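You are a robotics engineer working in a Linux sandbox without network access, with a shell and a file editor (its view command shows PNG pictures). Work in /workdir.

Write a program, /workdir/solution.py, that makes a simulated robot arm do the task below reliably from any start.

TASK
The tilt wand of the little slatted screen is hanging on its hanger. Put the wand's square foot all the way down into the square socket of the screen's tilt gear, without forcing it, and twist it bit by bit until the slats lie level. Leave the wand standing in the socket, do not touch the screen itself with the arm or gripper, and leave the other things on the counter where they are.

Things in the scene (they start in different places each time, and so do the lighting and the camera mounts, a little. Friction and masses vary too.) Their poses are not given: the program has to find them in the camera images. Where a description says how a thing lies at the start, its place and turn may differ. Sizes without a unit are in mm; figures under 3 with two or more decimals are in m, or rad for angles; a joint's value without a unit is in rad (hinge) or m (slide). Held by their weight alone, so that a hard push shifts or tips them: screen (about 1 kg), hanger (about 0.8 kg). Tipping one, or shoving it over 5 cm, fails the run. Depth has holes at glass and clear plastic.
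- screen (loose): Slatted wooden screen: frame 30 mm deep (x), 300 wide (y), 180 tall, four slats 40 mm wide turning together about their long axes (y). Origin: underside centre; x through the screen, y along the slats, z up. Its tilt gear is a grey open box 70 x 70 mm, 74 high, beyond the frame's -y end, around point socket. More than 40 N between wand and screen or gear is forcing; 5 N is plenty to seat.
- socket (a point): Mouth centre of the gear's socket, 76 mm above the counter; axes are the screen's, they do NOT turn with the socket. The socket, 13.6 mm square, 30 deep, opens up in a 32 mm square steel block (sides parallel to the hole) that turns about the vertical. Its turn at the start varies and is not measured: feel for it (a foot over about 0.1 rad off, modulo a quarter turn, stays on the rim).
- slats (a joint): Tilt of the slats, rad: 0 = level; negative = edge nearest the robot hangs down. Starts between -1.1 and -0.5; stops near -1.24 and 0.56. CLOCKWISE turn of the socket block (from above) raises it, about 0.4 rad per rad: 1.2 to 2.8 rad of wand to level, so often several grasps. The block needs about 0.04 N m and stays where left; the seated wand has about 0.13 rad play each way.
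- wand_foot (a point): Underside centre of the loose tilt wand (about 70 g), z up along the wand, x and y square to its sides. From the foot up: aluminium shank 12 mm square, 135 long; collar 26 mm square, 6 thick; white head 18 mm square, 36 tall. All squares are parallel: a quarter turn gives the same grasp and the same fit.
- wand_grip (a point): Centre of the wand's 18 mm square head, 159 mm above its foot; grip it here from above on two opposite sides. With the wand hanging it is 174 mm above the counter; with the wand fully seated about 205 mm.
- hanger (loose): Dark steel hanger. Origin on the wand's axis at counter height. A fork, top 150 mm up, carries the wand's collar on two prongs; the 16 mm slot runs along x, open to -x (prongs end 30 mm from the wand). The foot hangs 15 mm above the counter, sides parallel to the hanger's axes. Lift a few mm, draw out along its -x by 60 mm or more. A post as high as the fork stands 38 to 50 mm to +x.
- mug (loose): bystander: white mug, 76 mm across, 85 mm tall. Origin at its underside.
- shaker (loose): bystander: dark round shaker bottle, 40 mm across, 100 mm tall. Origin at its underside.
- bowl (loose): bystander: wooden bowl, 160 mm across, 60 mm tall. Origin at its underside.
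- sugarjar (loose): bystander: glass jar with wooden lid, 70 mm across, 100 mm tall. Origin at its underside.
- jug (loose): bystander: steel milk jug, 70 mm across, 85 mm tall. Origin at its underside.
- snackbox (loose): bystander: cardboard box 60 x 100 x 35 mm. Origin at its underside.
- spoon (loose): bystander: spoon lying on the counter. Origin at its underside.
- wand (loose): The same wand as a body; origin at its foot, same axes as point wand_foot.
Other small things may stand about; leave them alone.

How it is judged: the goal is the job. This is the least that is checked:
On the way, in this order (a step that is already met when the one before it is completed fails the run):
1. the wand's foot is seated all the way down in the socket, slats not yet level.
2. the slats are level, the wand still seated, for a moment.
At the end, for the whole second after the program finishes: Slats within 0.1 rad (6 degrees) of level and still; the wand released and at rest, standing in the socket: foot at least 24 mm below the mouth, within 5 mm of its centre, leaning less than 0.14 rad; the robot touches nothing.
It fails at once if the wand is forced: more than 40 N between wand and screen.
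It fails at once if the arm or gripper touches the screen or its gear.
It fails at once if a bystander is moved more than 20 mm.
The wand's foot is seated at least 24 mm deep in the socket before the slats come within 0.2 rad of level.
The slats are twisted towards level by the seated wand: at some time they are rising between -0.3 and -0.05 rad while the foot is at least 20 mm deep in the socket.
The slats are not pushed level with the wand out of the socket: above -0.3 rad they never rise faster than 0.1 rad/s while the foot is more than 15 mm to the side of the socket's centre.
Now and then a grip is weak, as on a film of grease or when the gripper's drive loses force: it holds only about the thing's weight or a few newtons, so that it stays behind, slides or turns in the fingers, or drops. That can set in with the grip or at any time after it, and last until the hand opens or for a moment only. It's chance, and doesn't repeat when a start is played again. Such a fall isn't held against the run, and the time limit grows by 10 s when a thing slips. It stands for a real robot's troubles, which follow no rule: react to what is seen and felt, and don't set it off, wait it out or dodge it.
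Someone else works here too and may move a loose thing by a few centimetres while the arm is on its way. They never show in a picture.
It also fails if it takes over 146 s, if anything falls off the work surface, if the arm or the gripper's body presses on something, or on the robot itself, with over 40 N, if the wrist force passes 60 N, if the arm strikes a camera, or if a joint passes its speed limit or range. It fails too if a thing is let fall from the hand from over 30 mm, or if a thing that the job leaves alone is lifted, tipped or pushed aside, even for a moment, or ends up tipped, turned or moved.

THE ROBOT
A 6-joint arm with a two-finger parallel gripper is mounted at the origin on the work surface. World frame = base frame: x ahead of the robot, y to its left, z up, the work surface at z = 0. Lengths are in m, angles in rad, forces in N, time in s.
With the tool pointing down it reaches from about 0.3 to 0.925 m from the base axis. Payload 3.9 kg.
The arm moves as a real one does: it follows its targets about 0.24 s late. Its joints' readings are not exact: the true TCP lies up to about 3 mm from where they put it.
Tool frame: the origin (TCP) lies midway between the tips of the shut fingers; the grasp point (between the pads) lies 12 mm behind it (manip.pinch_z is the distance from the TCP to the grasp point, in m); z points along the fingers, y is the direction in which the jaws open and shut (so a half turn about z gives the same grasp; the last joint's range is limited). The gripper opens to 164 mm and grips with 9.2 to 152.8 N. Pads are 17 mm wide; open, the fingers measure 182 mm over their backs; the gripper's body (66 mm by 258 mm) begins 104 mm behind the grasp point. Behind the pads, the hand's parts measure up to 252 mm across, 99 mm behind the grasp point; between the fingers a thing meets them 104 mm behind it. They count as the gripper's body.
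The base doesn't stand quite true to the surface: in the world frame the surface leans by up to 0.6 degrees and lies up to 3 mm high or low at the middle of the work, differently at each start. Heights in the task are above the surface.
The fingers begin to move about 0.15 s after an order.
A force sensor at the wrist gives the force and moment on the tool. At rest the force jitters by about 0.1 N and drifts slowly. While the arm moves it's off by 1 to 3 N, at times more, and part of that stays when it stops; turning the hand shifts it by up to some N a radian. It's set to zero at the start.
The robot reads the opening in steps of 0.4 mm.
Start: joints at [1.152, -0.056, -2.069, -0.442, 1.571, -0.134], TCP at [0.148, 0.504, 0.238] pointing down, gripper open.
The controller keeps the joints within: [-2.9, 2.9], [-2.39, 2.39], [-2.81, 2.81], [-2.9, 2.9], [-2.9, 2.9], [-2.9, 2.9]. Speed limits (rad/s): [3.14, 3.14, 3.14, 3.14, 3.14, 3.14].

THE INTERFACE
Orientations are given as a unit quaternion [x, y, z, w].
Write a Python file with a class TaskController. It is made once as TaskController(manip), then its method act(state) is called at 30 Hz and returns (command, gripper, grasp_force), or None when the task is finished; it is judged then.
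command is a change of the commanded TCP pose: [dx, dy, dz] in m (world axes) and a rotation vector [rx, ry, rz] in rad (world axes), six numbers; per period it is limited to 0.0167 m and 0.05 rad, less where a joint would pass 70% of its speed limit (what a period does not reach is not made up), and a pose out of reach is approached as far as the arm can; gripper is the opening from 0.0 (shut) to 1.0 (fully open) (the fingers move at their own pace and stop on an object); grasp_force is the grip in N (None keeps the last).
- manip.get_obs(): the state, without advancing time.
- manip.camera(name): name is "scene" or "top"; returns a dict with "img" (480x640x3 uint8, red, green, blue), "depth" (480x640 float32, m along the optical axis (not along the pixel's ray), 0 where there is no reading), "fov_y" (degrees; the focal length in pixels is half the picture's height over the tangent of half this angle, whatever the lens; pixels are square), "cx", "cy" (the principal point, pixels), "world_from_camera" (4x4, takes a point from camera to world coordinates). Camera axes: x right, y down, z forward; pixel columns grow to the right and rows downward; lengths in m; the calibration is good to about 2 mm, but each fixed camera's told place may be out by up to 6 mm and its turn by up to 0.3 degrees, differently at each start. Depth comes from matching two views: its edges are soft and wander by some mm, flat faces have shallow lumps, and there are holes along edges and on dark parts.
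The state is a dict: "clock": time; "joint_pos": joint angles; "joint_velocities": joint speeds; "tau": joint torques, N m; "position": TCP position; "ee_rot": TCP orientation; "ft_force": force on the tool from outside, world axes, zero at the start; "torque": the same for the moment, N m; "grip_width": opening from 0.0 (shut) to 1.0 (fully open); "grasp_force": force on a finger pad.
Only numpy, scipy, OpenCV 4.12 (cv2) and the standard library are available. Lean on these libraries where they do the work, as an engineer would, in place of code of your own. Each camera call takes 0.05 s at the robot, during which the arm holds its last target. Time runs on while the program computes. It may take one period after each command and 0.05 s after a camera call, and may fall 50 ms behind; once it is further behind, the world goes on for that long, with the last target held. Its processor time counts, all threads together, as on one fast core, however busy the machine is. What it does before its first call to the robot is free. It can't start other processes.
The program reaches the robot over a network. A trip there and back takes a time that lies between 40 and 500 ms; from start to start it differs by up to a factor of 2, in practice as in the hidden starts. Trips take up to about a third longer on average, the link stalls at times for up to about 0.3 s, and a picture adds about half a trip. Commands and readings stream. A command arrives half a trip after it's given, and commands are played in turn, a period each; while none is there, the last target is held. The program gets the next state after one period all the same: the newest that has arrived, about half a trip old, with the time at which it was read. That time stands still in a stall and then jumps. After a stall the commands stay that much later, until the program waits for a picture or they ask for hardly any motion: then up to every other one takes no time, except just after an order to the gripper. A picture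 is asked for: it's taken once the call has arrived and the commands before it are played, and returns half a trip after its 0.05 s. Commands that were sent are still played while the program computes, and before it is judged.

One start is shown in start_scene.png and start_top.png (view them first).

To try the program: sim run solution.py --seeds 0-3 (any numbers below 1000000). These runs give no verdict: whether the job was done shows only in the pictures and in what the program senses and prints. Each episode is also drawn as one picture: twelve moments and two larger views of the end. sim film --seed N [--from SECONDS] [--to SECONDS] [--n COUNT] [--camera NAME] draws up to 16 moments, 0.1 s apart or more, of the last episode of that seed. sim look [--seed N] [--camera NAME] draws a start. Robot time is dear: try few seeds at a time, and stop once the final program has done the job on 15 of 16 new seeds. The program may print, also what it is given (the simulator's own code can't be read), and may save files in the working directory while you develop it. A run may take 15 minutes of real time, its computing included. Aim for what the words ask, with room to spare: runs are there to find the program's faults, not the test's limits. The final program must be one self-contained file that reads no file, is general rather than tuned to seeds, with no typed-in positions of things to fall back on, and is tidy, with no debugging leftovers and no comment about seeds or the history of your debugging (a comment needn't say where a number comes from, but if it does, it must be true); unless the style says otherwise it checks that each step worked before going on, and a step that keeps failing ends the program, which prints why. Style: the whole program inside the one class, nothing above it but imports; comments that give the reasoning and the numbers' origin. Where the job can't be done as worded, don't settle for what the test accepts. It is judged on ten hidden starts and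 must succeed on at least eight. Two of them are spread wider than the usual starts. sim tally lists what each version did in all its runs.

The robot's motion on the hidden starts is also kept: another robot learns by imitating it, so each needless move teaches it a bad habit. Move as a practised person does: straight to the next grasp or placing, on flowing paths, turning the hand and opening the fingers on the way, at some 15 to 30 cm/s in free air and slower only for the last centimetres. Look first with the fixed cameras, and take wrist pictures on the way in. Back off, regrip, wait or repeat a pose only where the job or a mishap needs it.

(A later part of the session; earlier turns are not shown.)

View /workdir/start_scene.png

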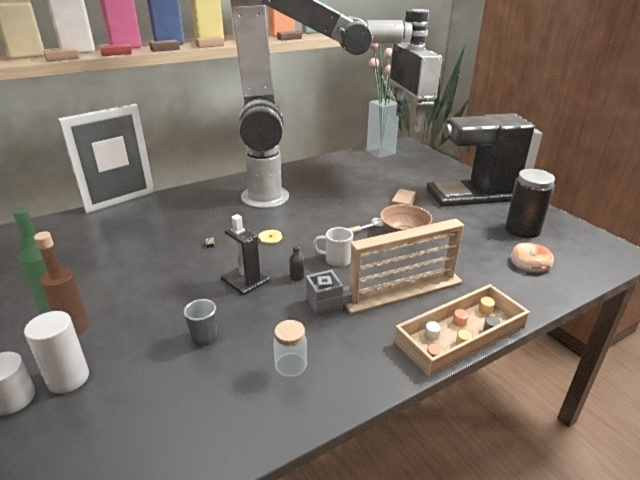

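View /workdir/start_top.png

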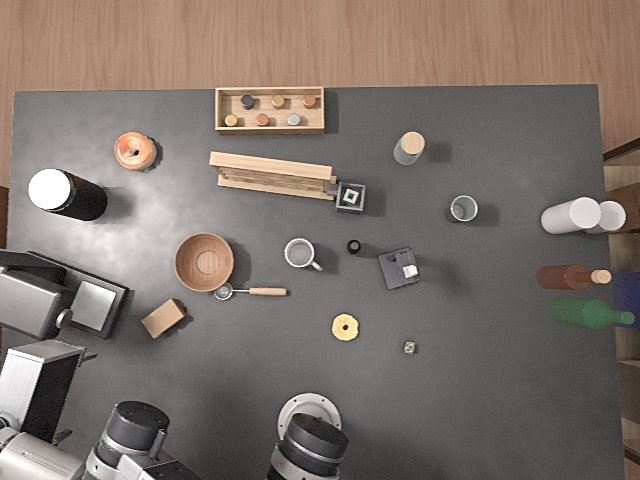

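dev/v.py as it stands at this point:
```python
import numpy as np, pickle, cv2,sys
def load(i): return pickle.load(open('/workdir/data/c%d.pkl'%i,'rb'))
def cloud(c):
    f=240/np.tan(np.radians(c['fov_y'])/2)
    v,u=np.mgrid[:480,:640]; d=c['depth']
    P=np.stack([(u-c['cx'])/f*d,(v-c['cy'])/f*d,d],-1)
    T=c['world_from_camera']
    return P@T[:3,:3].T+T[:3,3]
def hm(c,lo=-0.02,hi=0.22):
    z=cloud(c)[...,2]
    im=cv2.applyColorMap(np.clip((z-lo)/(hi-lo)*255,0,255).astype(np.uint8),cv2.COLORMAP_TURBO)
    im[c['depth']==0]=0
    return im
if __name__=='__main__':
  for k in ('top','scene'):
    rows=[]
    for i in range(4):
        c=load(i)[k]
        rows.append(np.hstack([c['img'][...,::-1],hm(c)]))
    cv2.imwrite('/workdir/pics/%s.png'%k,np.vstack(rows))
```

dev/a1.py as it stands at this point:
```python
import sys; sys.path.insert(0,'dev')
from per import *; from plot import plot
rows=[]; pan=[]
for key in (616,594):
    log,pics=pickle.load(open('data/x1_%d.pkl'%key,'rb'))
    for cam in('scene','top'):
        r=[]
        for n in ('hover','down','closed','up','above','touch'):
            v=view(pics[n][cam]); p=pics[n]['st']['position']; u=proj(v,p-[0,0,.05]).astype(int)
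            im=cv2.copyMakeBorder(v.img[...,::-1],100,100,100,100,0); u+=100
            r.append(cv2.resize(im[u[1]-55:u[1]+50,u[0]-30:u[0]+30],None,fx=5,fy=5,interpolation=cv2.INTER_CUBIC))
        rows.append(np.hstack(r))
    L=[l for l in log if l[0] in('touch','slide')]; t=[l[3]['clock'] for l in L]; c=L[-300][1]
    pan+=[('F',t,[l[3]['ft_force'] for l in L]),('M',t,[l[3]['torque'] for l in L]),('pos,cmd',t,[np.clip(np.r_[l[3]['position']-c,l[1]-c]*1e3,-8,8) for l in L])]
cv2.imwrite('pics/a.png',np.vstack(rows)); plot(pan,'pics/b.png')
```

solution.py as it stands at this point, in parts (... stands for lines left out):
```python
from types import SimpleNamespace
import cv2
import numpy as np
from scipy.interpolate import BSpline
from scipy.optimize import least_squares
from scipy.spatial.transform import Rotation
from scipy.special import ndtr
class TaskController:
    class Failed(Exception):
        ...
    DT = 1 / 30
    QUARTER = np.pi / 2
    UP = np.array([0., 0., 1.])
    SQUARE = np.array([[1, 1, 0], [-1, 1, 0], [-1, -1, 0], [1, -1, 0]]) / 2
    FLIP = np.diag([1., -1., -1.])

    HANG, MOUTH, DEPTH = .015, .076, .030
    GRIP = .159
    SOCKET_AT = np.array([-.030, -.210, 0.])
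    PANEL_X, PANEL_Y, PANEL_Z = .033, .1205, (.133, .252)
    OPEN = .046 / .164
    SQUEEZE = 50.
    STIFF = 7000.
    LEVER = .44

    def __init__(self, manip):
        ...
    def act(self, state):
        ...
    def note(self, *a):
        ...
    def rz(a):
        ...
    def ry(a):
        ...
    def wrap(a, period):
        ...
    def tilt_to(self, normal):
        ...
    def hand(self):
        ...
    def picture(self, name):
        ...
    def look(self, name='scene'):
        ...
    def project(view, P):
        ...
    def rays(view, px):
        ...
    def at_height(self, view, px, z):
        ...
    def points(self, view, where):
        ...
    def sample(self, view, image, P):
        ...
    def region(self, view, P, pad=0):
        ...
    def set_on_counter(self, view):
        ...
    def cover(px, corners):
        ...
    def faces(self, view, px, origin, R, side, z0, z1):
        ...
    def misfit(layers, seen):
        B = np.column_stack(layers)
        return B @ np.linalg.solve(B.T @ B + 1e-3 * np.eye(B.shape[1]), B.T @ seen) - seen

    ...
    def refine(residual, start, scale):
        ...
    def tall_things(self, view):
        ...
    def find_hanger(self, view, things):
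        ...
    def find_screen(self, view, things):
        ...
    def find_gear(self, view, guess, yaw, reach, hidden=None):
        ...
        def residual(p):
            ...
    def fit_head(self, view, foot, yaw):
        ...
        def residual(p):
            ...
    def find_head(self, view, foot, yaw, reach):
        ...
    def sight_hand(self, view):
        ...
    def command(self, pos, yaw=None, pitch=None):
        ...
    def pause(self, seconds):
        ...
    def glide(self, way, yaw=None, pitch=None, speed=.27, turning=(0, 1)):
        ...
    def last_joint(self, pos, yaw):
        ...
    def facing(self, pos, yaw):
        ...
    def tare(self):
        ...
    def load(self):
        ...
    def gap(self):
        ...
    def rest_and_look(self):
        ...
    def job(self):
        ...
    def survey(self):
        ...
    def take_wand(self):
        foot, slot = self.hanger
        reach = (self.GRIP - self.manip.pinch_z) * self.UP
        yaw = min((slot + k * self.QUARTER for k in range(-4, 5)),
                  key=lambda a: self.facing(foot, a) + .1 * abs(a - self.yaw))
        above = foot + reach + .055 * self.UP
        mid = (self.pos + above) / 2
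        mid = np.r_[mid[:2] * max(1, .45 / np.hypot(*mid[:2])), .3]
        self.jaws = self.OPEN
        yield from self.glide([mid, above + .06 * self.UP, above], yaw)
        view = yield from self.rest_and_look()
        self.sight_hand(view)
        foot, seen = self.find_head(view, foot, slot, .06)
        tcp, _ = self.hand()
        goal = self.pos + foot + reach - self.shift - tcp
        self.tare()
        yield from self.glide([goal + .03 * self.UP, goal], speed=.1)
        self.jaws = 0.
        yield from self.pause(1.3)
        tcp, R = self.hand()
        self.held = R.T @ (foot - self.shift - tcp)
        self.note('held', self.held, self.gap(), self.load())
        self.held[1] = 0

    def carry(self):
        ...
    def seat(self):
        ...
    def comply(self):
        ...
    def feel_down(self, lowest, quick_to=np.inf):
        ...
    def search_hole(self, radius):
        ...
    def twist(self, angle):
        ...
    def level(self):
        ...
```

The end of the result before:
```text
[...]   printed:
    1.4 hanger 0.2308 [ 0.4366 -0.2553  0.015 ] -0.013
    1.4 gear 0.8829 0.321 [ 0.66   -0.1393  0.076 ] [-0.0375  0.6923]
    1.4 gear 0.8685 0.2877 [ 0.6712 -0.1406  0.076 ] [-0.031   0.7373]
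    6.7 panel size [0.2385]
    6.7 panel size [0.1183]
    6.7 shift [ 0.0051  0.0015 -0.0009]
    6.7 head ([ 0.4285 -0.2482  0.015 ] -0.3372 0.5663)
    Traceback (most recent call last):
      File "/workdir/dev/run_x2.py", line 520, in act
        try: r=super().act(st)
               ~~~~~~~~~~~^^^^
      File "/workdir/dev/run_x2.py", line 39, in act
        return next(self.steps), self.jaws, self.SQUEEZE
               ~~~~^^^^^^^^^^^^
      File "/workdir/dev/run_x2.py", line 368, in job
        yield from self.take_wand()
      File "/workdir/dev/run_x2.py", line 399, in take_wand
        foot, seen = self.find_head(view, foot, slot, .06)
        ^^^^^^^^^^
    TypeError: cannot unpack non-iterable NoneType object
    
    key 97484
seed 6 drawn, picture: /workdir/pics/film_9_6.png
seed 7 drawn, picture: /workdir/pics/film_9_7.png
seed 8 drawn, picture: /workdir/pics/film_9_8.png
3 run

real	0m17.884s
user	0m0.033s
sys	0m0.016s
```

```bash
cd /workdir; cat > dev/off.py <<'E'
import sys,pickle,glob,numpy as np,cv2,time
sys.path.insert(0,'/workdir'); sys.path.insert(0,'/workdir/dev')
from solution import TaskController as TC
class Fake:
    pinch_z=.0115
    def __init__(s,pics): s.pics=pics; s.i=0
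    def camera(s,n): s.cur=s.pics[s.i]; s.i+=1; assert s.cur['name']==n; return s.cur['raw']
    def get_obs(s): return s.cur['st']
def fmt(x):
    if isinstance(x,np.ndarray): return np.array2string(x,precision=4,suppress_small=True)
    if isinstance(x,(float,np.floating)): return '%.4g'%x
    if isinstance(x,(tuple,list)): return '('+' '.join(fmt(y) for y in x)+')'
    return str(x)
def pr(*a): print(*[fmt(x) for x in a])
def open_run(fn,loud=False):
    d=pickle.load(open(fn,'rb')); c=TC(Fake(d['pics']))
    if loud: c.note=pr
    c.survey(); return c,d
def at(c,i): c.manip.i=i; return c.look(c.manip.pics[i]['name'])
def crop(raw,uv,w,h,s):
    im=cv2.copyMakeBorder(raw['img'][...,::-1],200,200,200,200,0); u=np.round(uv).astype(int)+200
    return cv2.resize(im[u[1]-h:u[1]+h,u[0]-w:u[0]+w],None,fx=s,fy=s,interpolation=cv2.INTER_CUBIC)
E
cat > dev/a4.py <<'E'
from off import *
r=[]
for fn in sorted(glob.glob('data/x2_*')):
    c,d=open_run(fn); v=at(c,2); uv=c.project(v,c.hanger[0]+.156*c.UP)
    r+=[crop(d['pics'][i]['raw'],uv,35,50,6) for i in(1,2)]
cv2.imwrite('pics/a.png',np.hstack(r))
E
python3 dev/a4.py
```

View /workdir/pics/a.png

View /workdir/pics/film_9_6.png

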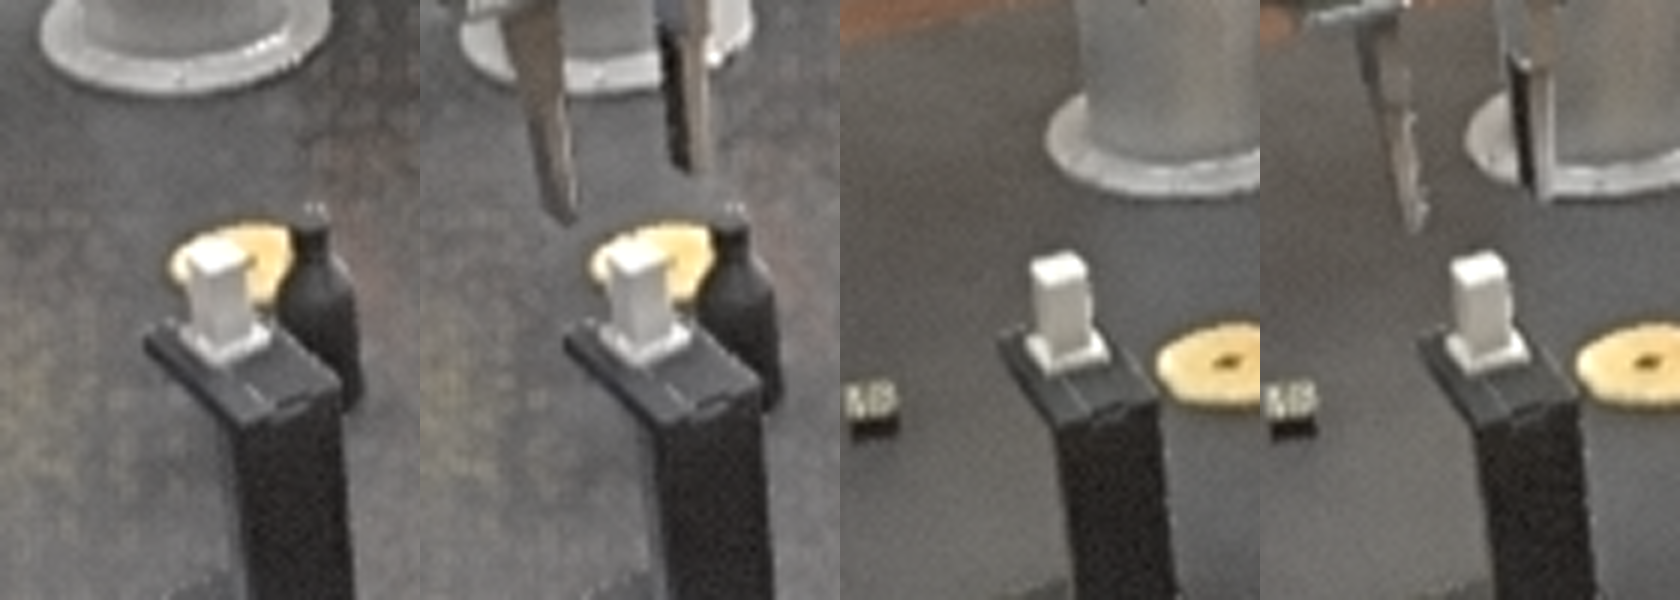

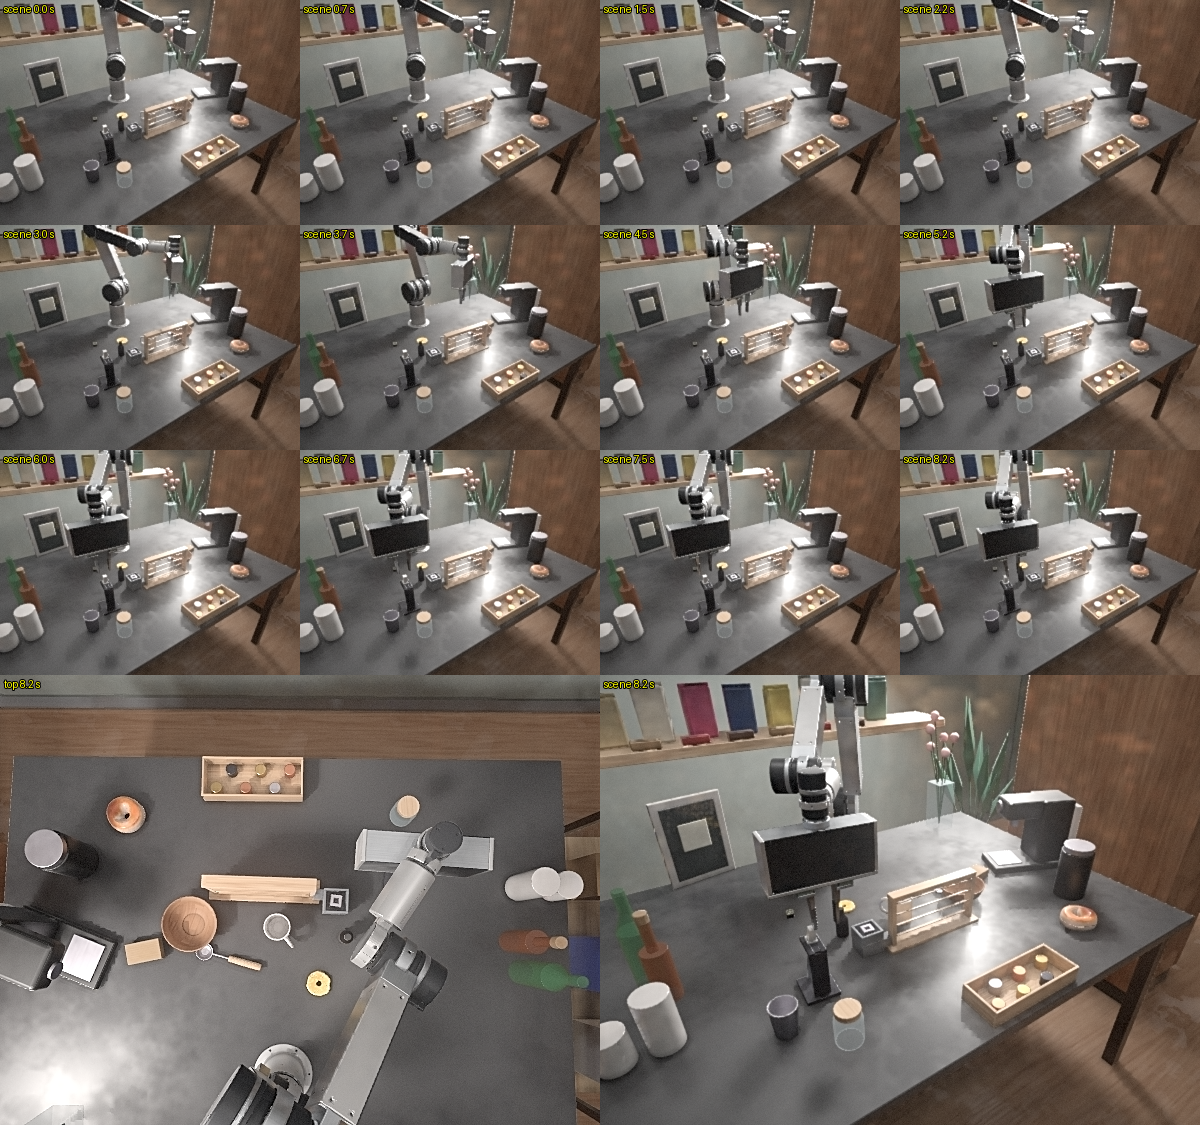

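```bash
cd /workdir; cat > dev/ed.py <<'E'
import re
def setm(name,new,fn='/workdir/solution.py'):
    s=open(fn).read()
    m=re.search(r'(    @staticmethod\n)?    def %s\(.*?(?=\n\n    (def |@|# ---|[a-zA-Z_]+ = )|\Z)'%name,s,re.S)
    assert m,name
    s=s[:m.start()]+new.strip('\n')+s[m.end():]
    open(fn,'w').write(s.rstrip('\n')+'\n')
def rep(a,b,fn='/workdir/solution.py'):
    s=open(fn).read(); assert s.count(a)==1,(s.count(a),a); open(fn,'w').write(s.replace(a,b))
E
cat > /tmp/e.py <<'E'
import sys; sys.path.insert(0,'/workdir/dev')
from ed import *
setm('fit_head','''
    def head_layers(self, view, px, foot, R):
        collar = self.faces(view, px, foot, R, .026, .135, .141)
        head = self.faces(view, px, foot, R, .018, .141, .177)
        clear = 1 - np.minimum(sum(head), 1)
        return clear * (1 - np.minimum(sum(collar), 1)), [collar[0] * clear, head[0]], [sum(collar[1:]) * clear] + head[1:]

    def fit_head(self, view, foot, yaw):
        outline = np.vstack([self.SQUARE * .026 + .135 * self.UP, self.SQUARE * .018 + .177 * self.UP])
        r, c = np.nonzero(self.region(view, foot + outline @ self.rz(yaw).T, 2))
        px, seen = np.c_[c, r].astype(float), view.rgb[r, c].min(1)
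        u, v = (px - px.mean(0)).T
        bearing = np.arctan2(v / v.std(), u / u.std())
        sectors = [np.maximum(1 - abs(self.wrap(bearing - k * np.pi / 4, 2 * np.pi)) * 4 / np.pi, 0) for k in range(8)]

        def residual(p):
            back, tops, sides = self.head_layers(view, px, foot + [p[0], p[1], 0], self.rz(p[2]))
            return self.misfit([back * s for s in sectors] + tops + sides, seen)

        yaw = min(yaw + np.array([0, -.25, .25]), key=lambda a: np.std(residual([0, 0, a])))
        fit = self.refine(residual, [0, 0, yaw], [.001, .001, .05])
        return foot + [*fit.x[:2], 0], fit.x[2], np.std(fit.fun) / np.std(seen)
''')
setm('find_head','''
    def find_head(self, view, foot, yaw):
        for reach in (.09, .06):
            around = foot + np.vstack([self.SQUARE * 2 * reach + z * self.UP for z in (.11, .19)])
            P, _ = self.points(view, self.region(view, around))
            P = P[(abs(P[:, 2] - .165) < .025) & (np.hypot(*(P - foot)[:, :2].T) < reach)]
            if len(P) < 80:
                return None
            foot = np.r_[P[:, :2].mean(0), self.HANG] - .012 * self.rz(yaw)[:, 0]
        self.note('coarse', foot, len(P))
        middle = self.project(view, foot + .156 * self.UP)
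        u, v = np.round(middle).astype(int)
        px = np.mgrid[v - 18:v + 19, u - 12:u + 13][::-1].reshape(2, -1).T
        back, tops, sides = self.head_layers(view, px, foot, self.rz(yaw))
        drawn = (sum(tops) + .6 * sum(sides)).reshape(37, 25).astype(np.float32)
        use = cv2.dilate((back < .5).reshape(37, 25).astype(np.float32), np.ones((7, 7)))
        score = cv2.matchTemplate(view.rgb[v - 28:v + 29, u - 22:u + 23].min(2), drawn, cv2.TM_CCOEFF_NORMED, mask=use)
        _, match, _, (du, dv) = cv2.minMaxLoc(score)
        foot = self.at_height(view, middle + [du - 10, dv - 10], foot[2] + .156) - .156 * self.UP
        foot, yaw, error = self.fit_head(view, foot, yaw)
        self.note('head', match, foot, yaw, error)
        return (foot, yaw) if match > .55 and error < .4 else None
''')
rep("self.find_head(view, foot, slot, .06)","self.find_head(view, foot, slot)")
rep(".033, .1205, (.133, .252)",".033, .12, (.133, .2515)")
E
python3 /tmp/e.py; cat > dev/conv.py <<'E'
import pickle,glob
st=pickle.load(open('data/c0.pkl','rb'))['st']
for i in range(4):
    d=pickle.load(open('data/c%d.pkl'%i,'rb'))
    pickle.dump(dict(pics=[dict(name=k.rstrip('2'),raw=d[k],st=st) for k in('top','scene','scene2')]),open('data/o_c%d.pkl'%i,'wb'))
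for k in (616,594):
    log,p=pickle.load(open('data/x1_%d.pkl'%k,'rb'))
    pickle.dump(dict(pics=[dict(name=c,raw=p['0'][c],st=st) for c in('top','scene')]+[dict(name='scene',raw=p[n]['scene'],st=p[n]['st']) for n in('hover','up','above','touch')]),open('data/o_%d.pkl'%k,'wb'))
E
python3 dev/conv.py; cat > dev/a5.py <<'E'
from off import *
for fn in sorted(glob.glob('data/x2_*')+glob.glob('data/o_*')):
    print(fn); c,d=open_run(fn); v=at(c,2); c.note=pr; t=time.time()
    pr('expect',c.hanger[0]+c.gear.mouth-c.gear_top.mouth,c.hanger[1])
    c.find_head(v,*c.hanger); print(time.time()-t); c.find_head(v,c.hanger[0]+[.035,-.03,0],c.hanger[1]+.25)
E
python3 dev/a5.py
```

```text
data/o_594.pkl
expect [ 0.5087 -0.3856  0.015 ] -0.06858
coarse [ 0.5182 -0.3865  0.015 ] 369
head 0.9222 [ 0.511  -0.3847  0.015 ] -0.09077 0.227
0.04492545127868652
coarse [ 0.5183 -0.3894  0.015 ] 369
head 0.8914 [ 0.5113 -0.3849  0.015 ] -0.08083 0.2138
data/o_616.pkl
expect [ 0.5865 -0.2563  0.015 ] -0.3218
coarse [ 0.5909 -0.2557  0.015 ] 391
head 0.9122 [ 0.5873 -0.2547  0.015 ] -0.2594 0.2531
0.030269622802734375
coarse [ 0.5903 -0.2587  0.015 ] 391
head 0.9243 [ 0.5871 -0.2546  0.015 ] -0.2547 0.2509
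data/o_c0.pkl
expect [ 0.4027 -0.3429  0.015 ] -0.7001
coarse [ 0.4078 -0.3474  0.015 ] 297
head 0.8891 [ 0.4008 -0.3421  0.015 ] -0.7095 0.3117
0.03073859214782715
coarse [ 0.4062 -0.3499  0.015 ] 297
head 0.8545 [ 0.4013 -0.3421  0.015 ] -0.7084 0.3272
data/o_c1.pkl
expect [ 0.4161 -0.4016  0.015 ] -1.03
coarse [ 0.4174 -0.4033  0.015 ] 371
head 0.9539 [ 0.4137 -0.3997  0.015 ] -1.068 0.1787
0.031238794326782227
coarse [ 0.415  -0.4052  0.015 ] 371
head 0.9384 [ 0.4137 -0.3997  0.015 ] -1.07 0.1715
data/o_c2.pkl
expect [ 0.5252 -0.3423  0.015 ] -0.005263
coarse [ 0.5286 -0.3427  0.015 ] 439
head 0.9407 [ 0.5237 -0.3406  0.015 ] -0.02282 0.2179
0.055444955825805664
coarse [ 0.529  -0.3457  0.015 ] 439
head 0.9283 [ 0.5238 -0.3407  0.015 ] -0.02343 0.2186
data/o_c3.pkl
expect [ 0.5587 -0.299   0.015 ] -0.1235
coarse [ 0.5652 -0.2995  0.015 ] 434
head 0.9072 [ 0.5575 -0.2972  0.015 ] -0.1776 0.2019
0.050713300704956055
coarse [ 0.5652 -0.3025  0.015 ] 434
head 0.8777 [ 0.5576 -0.2972  0.015 ] -0.1759 0.1971
data/x2_51972.pkl
expect [ 0.5273 -0.2392  0.015 ] 0.05047
coarse [ 0.528  -0.2388  0.015 ] 383
head 0.7313 [ 0.5235 -0.2357  0.015 ] 0.1244 0.4486
0.045661211013793945
coarse [ 0.5285 -0.2418  0.015 ] 383
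head 0.7361 [ 0.5236 -0.2357  0.015 ] 0.1254 0.4294
data/x2_97484.pkl
expect [ 0.4479 -0.2567  0.015 ] -0.02053
coarse [ 0.4502 -0.2573  0.015 ] 325
head 0.9335 [ 0.4475 -0.256   0.015 ] -0.06679 0.2252
0.0385439395904541
coarse [ 0.4505 -0.2603  0.015 ] 325
head 0.9069 [ 0.4476 -0.2561  0.015 ] -0.0678 0.2242
```

```bash
cd /workdir; cat > /tmp/e.py <<'E'
import sys; sys.path.insert(0,'/workdir/dev')
from ed import *
rep("""        px, seen = np.c_[c, r].astype(float), view.rgb[r, c].min(1)
""","""        px, seen = np.c_[c, r].astype(float), view.rgb[r, c]
""")
rep("return B @ np.linalg.solve(B.T @ B + 1e-3 * np.eye(B.shape[1]), B.T @ seen) - seen","return (B @ np.linalg.solve(B.T @ B + 1e-3 * np.eye(B.shape[1]), B.T @ seen) - seen).ravel()")
E
python3 /tmp/e.py; cat > dev/a5.py <<'E'
from off import *
def wire(c,v,im,uv0,w,h,s,o,R,parts):
    for side,z0,z1 in parts:
        a,b=[((c.project(v,o+(c.SQUARE*side+z*c.UP)@R.T)-np.round(uv0)+[w,h]+.5)*s).astype(np.int32) for z in(z0,z1)]
        cv2.polylines(im,[b],True,(0,0,255),1)
        for p in a: cv2.circle(im,tuple(int(x) for x in p),2,(0,200,0),-1)
if __name__=='__main__':
  r=[]
  for fn in sorted(glob.glob('data/x2_*')+glob.glob('data/o_*')):
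    print(fn); c,d=open_run(fn); v=at(c,2); N=[]; c.note=lambda *a:N.append(a)
    pr('expect',c.hanger[0]+c.gear.mouth-c.gear_top.mouth,c.hanger[1])
    c.find_head(v,*c.hanger); pr(*N[-1]); f,y=N[-1][2:4]
    uv=c.project(v,f+.156*c.UP); im=crop(d['pics'][2]['raw'],uv,14,20,14); wire(c,v,im,uv,14,20,14,f,c.rz(y),[(.026,.135,.141),(.018,.141,.177)]); r.append(im)
  cv2.imwrite('pics/a.png',np.vstack([np.hstack(r[:4]),np.hstack(r[4:8])]))
E
python3 dev/a5.py
```

View /workdir/pics/a.png

```text
data/o_594.pkl
expect [ 0.5087 -0.3856  0.015 ] -0.06642
head 0.9221 [ 0.511  -0.3847  0.015 ] -0.09138 0.2261
data/o_616.pkl
expect [ 0.5865 -0.2563  0.015 ] -0.3218
head 0.9122 [ 0.5873 -0.2547  0.015 ] -0.2555 0.2538
data/o_c0.pkl
expect [ 0.4028 -0.3429  0.015 ] -0.6995
head 0.8889 [ 0.4007 -0.342   0.015 ] -0.7131 0.3076
data/o_c1.pkl
expect [ 0.4161 -0.4016  0.015 ] -1.03
head 0.9539 [ 0.4137 -0.3997  0.015 ] -1.066 0.1791
data/o_c2.pkl
expect [ 0.5252 -0.3423  0.015 ] -0.00468
head 0.9408 [ 0.5238 -0.3406  0.015 ] -0.02339 0.2194
data/o_c3.pkl
expect [ 0.5587 -0.2989  0.015 ] -0.1205
head 0.9068 [ 0.5575 -0.2972  0.015 ] -0.1785 0.2005
data/x2_51972.pkl
expect [ 0.5273 -0.2392  0.015 ] 0.0505
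head 0.7313 [ 0.5234 -0.2356  0.015 ] 0.1188 0.4374
data/x2_97484.pkl
expect [ 0.4479 -0.2567  0.015 ] -0.02273
head 0.9337 [ 0.4474 -0.256   0.015 ] -0.06417 0.2173
```

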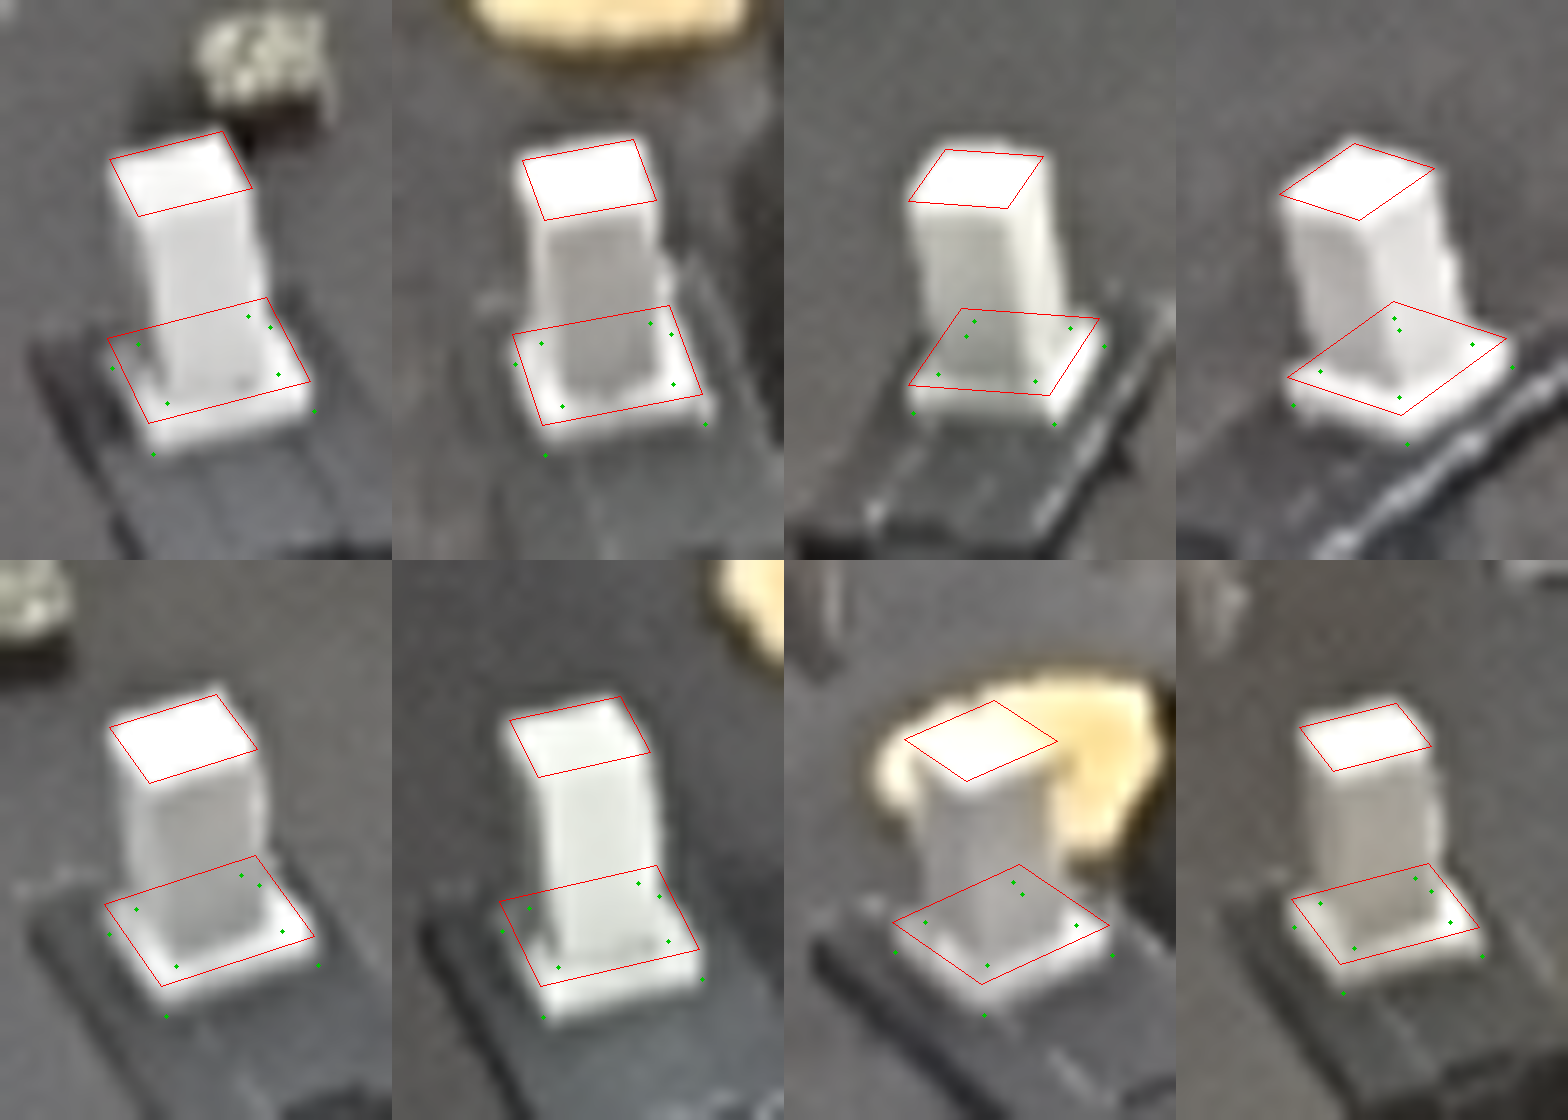

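```bash
cd /workdir; sed -i 's/match > .55 and error < .4 /match > .55 and error < .55 /' solution.py; mv data/x2_51972.pkl data/o_51972.pkl; mv data/x2_97484.pkl data/o_97484.pkl; cat solution.py dev/wrap.py dev/x2.py > dev/run_x2.py; time sim run dev/run_x2.py --seeds 6-8
```

```text
seed 6: ran (56.88 s, 0.08 s of it while the program computed)
  peaks (forces smoothed over 0.04 s; joint_speed as a share of its limit): {'wrist_N': 13.62, 'joint_speed': 0.21}
  printed:
    0.9 hanger 0.1705 [ 0.5631 -0.3414  0.015 ] -0.06773
    0.9 gear 0.9046 0.2505 [ 0.4984 -0.1489  0.076 ] [-0.0184 -0.0909]
    0.9 gear 0.6535 0.268 [ 0.5008 -0.147   0.076 ] [-0.0171  1.4313]
    6.5 panel size [0.2407]
    6.5 panel size [0.1185]
    6.5 shift [-0.0021  0.0025 -0.0015]
    6.5 coarse [ 0.5718 -0.343   0.015 ] 448
    6.5 head 0.7791 [ 0.5646 -0.3395  0.015 ] -0.1095 0.2408
    9.4 held [-0.0001  0.0001 -0.1475] 0.0179 [-0.2899  0.219   1.8496]
    12.8 panel size [0.2407]
    12.8 panel size [0.1186]
    12.8 shift [-0.0034  0.0022 -0.0033]
    12.8 gear 0.6944 0.255 [ 0.501 -0.147  0.076] [-0.0269  1.4211]
    18.6 rim False [-0.      0.0001 -0.0041]
    23.1 bottom True [ 0.0001 -0.0003 -0.0306] [-0.4979  0.4063  3.2395]
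    24.4 seated [-0.0002 -0.0002 -0.0306] [ 0.2549 -0.1417  5.3951]
    27.9 probe 0 ((1.808 -1.128) (-1.859 1.354))
    31.3 probe 1 ((1.678 -1.943) (-1.831 2.038))
    33.2 tw -0.09094 -0.3284 -0.03366 [-0.0142  0.0729 -0.486 ] [0. 0. 0.]
    35.0 tw -0.3409 -0.0785 0.03357 [-0.815  -1.9267 -0.4584] [-0. -0.  0.]
    37.1 tw -0.5909 0.1704 0.03608 [-0.4042 -0.8306  0.1837] [-0.0003 -0.0007  0.    ]
    38.8 tw -0.8409 0.4196 0.03639 [-0.7559 -0.5172  0.9952] [-0.0004 -0.0009  0.    ]
    40.7 tw -1.091 0.6692 0.03871 [-1.2943 -0.3942  1.0743] [-0.0007 -0.0011  0.    ]
    42.5 tw -1.341 0.9188 0.05272 [-1.4754 -0.2629  0.0891] [-0.0011 -0.0013  0.    ]
    44.3 tw -1.591 1.168 0.04134 [-1.3916  0.0597 -0.74  ] [-0.0016 -0.0013  0.    ]
    46.1 tw -1.841 1.418 0.03608 [-1.3603  0.3781 -0.5663] [-0.0021 -0.0013  0.    ]
    47.9 tw -2.091 1.668 0.04656 [-1.2592  0.8408 -0.2418] [-0.0025 -0.0012  0.    ]
    49.8 tw -2.341 1.918 0.03013 [-0.9402  1.1747 -1.0101] [-0.003  -0.0009  0.    ]
    51.5 tw -2.591 2.168 0.03809 [-0.6277  1.3093 -0.6744] [-0.0033 -0.0005  0.    ]
    53.4 tw -2.841 2.419 0.03445 [-0.3279  1.6248 -0.346 ] [-0.0035 -0.0001  0.    ]
    55.2 tw -3.091 2.67 0.01776 [ 0.0583  1.6365 -0.1909] [-0.0036  0.0005  0.    ]
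    key 7294
seed 7: ran (71.66 s, 0.15 s of it while the program computed)
  peaks (forces smoothed over 0.04 s; joint_speed as a share of its limit): {'wrist_N': 11.19, 'joint_speed': 0.29}
  printed:
    1.0 hanger 0.2344 [ 0.5227 -0.2403  0.015 ] 0.0505
    1.0 gear 0.7805 0.4242 [0.5889 0.0547 0.076 ] [-0.0688  0.2528]
    1.0 gear 0.7287 0.4869 [0.5935 0.0558 0.076 ] [-0.0615  0.2675]
    6.1 panel size [0.2384]
    6.1 panel size [0.118]
    6.1 shift [-0.0021  0.004   0.0004]
    6.1 coarse [ 0.528  -0.2388  0.015 ] 383
    6.1 head 0.732 [ 0.5234 -0.2356  0.015 ] 0.119 0.4385
    9.0 held [-0.0001  0.0001 -0.1474] 0.01751 [-0.3783  0.2231  1.7828]
    13.7 panel size [0.2377]
    13.7 panel size [0.1172]
    13.7 shift [-0.0021  0.0016 -0.0004]
    13.7 gear 0.6939 0.4874 [0.5935 0.0554 0.076 ] [-0.056   0.2221]
    17.6 rim True [ 0.0003  0.0001 -0.0009]
    27.8 found True [-0.0036 -0.0012 -0.0008]
    27.9 bottom True [-0.0035 -0.0006 -0.001 ] [-0.3573 -0.5865  3.3325]
    29.2 seated [-0.0031  0.0031 -0.0003] [ 0.0471 -0.0049 -0.3881]
    32.6 probe 0 ((5.718 -0.01231) (1.72 -0.01343))
    36.2 probe 1 ((4.129 -0.004776) (0.1637 -0.02318))
    37.9 tw 1.824 -1.854 -0.002698 [ 0.0502 -0.0172 -0.4367] [0. 0. 0.]
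    39.7 tw 1.574 -1.605 0.003802 [ 0.0645 -0.0102 -0.096 ] [0. 0. 0.]
    41.5 tw 1.324 -1.355 -0.003567 [ 0.0375 -0.0064 -0.1626] [ 0.0001 -0.      0.    ]
    43.3 tw 1.074 -1.105 0.001958 [ 0.0353 -0.0187 -0.3354] [ 0.0001 -0.      0.    ]
    45.1 tw 0.8236 -0.8547 0.0006156 [ 0.0599 -0.0517 -0.496 ] [ 0.0001 -0.      0.    ]
    46.9 tw 0.5736 -0.6049 -0.01231 [ 0.0595 -0.0531 -0.601 ] [ 0.0002 -0.0001  0.    ]
    48.7 tw 0.3236 -0.355 -0.001866 [ 0.0643 -0.0129 -0.3775] [ 0.0002 -0.0001  0.    ]
    50.4 tw 0.07363 -0.1049 -0.003274 [ 0.0798 -0.0533  0.116 ] [ 0.0002 -0.0001  0.    ]
    52.2 tw -0.1764 0.1452 -0.01342 [ 0.0728 -0.0902 -0.4916] [ 0.0003 -0.0002  0.    ]
    53.9 tw -0.4264 0.395 -0.01497 [ 0.0475 -0.0672  0.0245] [ 0.0003 -0.0002  0.    ]
    55.8 tw -0.6764 0.6451 -0.0005084 [ 0.0675 -0.0714 -0.3183] [ 0.0003 -0.0003  0.    ]
    57.6 tw -0.9264 0.8951 -0.006261 [ 0.0843 -0.0335 -0.3303] [ 0.0003 -0.0003  0.    ]
    59.4 tw -1.176 1.145 -0.001753 [ 0.0435 -0.0818  0.1142] [ 0.0003 -0.0003  0.    ]
    61.2 tw -1.426 1.395 -0.004884 [ 0.0153 -0.0721 -0.5058] [ 0.0003 -0.0004  0.    ]
    62.9 tw -1.676 1.645 -0.0009125 [ 0.0201 -0.0786 -0.2424] [ 0.0002 -0.0004  0.    ]
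    64.7 tw -1.926 1.895 -0.003573 [-0.0022 -0.0703 -0.2663] [ 0.0002 -0.0004  0.    ]
    66.5 tw -2.176 2.145 -0.01308 [-0.0048 -0.076  -0.4355] [ 0.0002 -0.0004  0.    ]
    68.3 tw -2.426 2.395 -0.01706 [-0.0096 -0.053  -0.8312] [ 0.0002 -0.0004  0.    ]
    70.1 tw -2.676 2.645 -0.006662 [ 0.0017 -0.0619 -0.5116] [ 0.0002 -0.0004  0.    ]
    key 51972
seed 8: ran (42.2 s, 0.09 s of it while the program computed)
  peaks (forces smoothed over 0.04 s; joint_speed as a share of its limit): {'wrist_N': 10.71, 'joint_speed': 0.34}
  printed:
    1.4 hanger 0.2089 [ 0.4367 -0.2555  0.015 ] -0.02273
    1.4 gear 0.8829 0.321 [ 0.66   -0.1393  0.076 ] [-0.0375  0.6923]
    1.4 gear 0.8685 0.2877 [ 0.6712 -0.1406  0.076 ] [-0.031   0.7373]
    6.7 panel size [0.2384]
    6.7 panel size [0.1182]
    6.7 shift [ 0.0051  0.0016 -0.0002]
    6.7 coarse [ 0.4502 -0.2573  0.015 ] 325
    6.7 head 0.9337 [ 0.4474 -0.256   0.015 ] -0.064 0.2174
    9.6 held [-0.0003  0.0002 -0.1475] 0.01751 [-0.2686  0.2726  1.7958]
    15.1 panel size [0.239]
    15.1 panel size [0.1181]
    15.1 shift [ 0.0052 -0.0008  0.0002]
    15.1 gear 0.7793 0.3393 [ 0.6866 -0.1411  0.076 ] [0.0236 0.7842]
    19.2 rim True [ 0.0002 -0.0001 -0.0008]
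    40.3 found False [-0.0033  0.0053 -0.0009]
    Stopped: no hole
    key 97484
seed 6 drawn, picture: /workdir/pics/film_12_6.png
seed 7 drawn, picture: /workdir/pics/film_12_7.png
seed 8 drawn, picture: /workdir/pics/film_12_8.png
3 run

real	1m39.403s
user	0m0.040s
sys	0m0.009s
```

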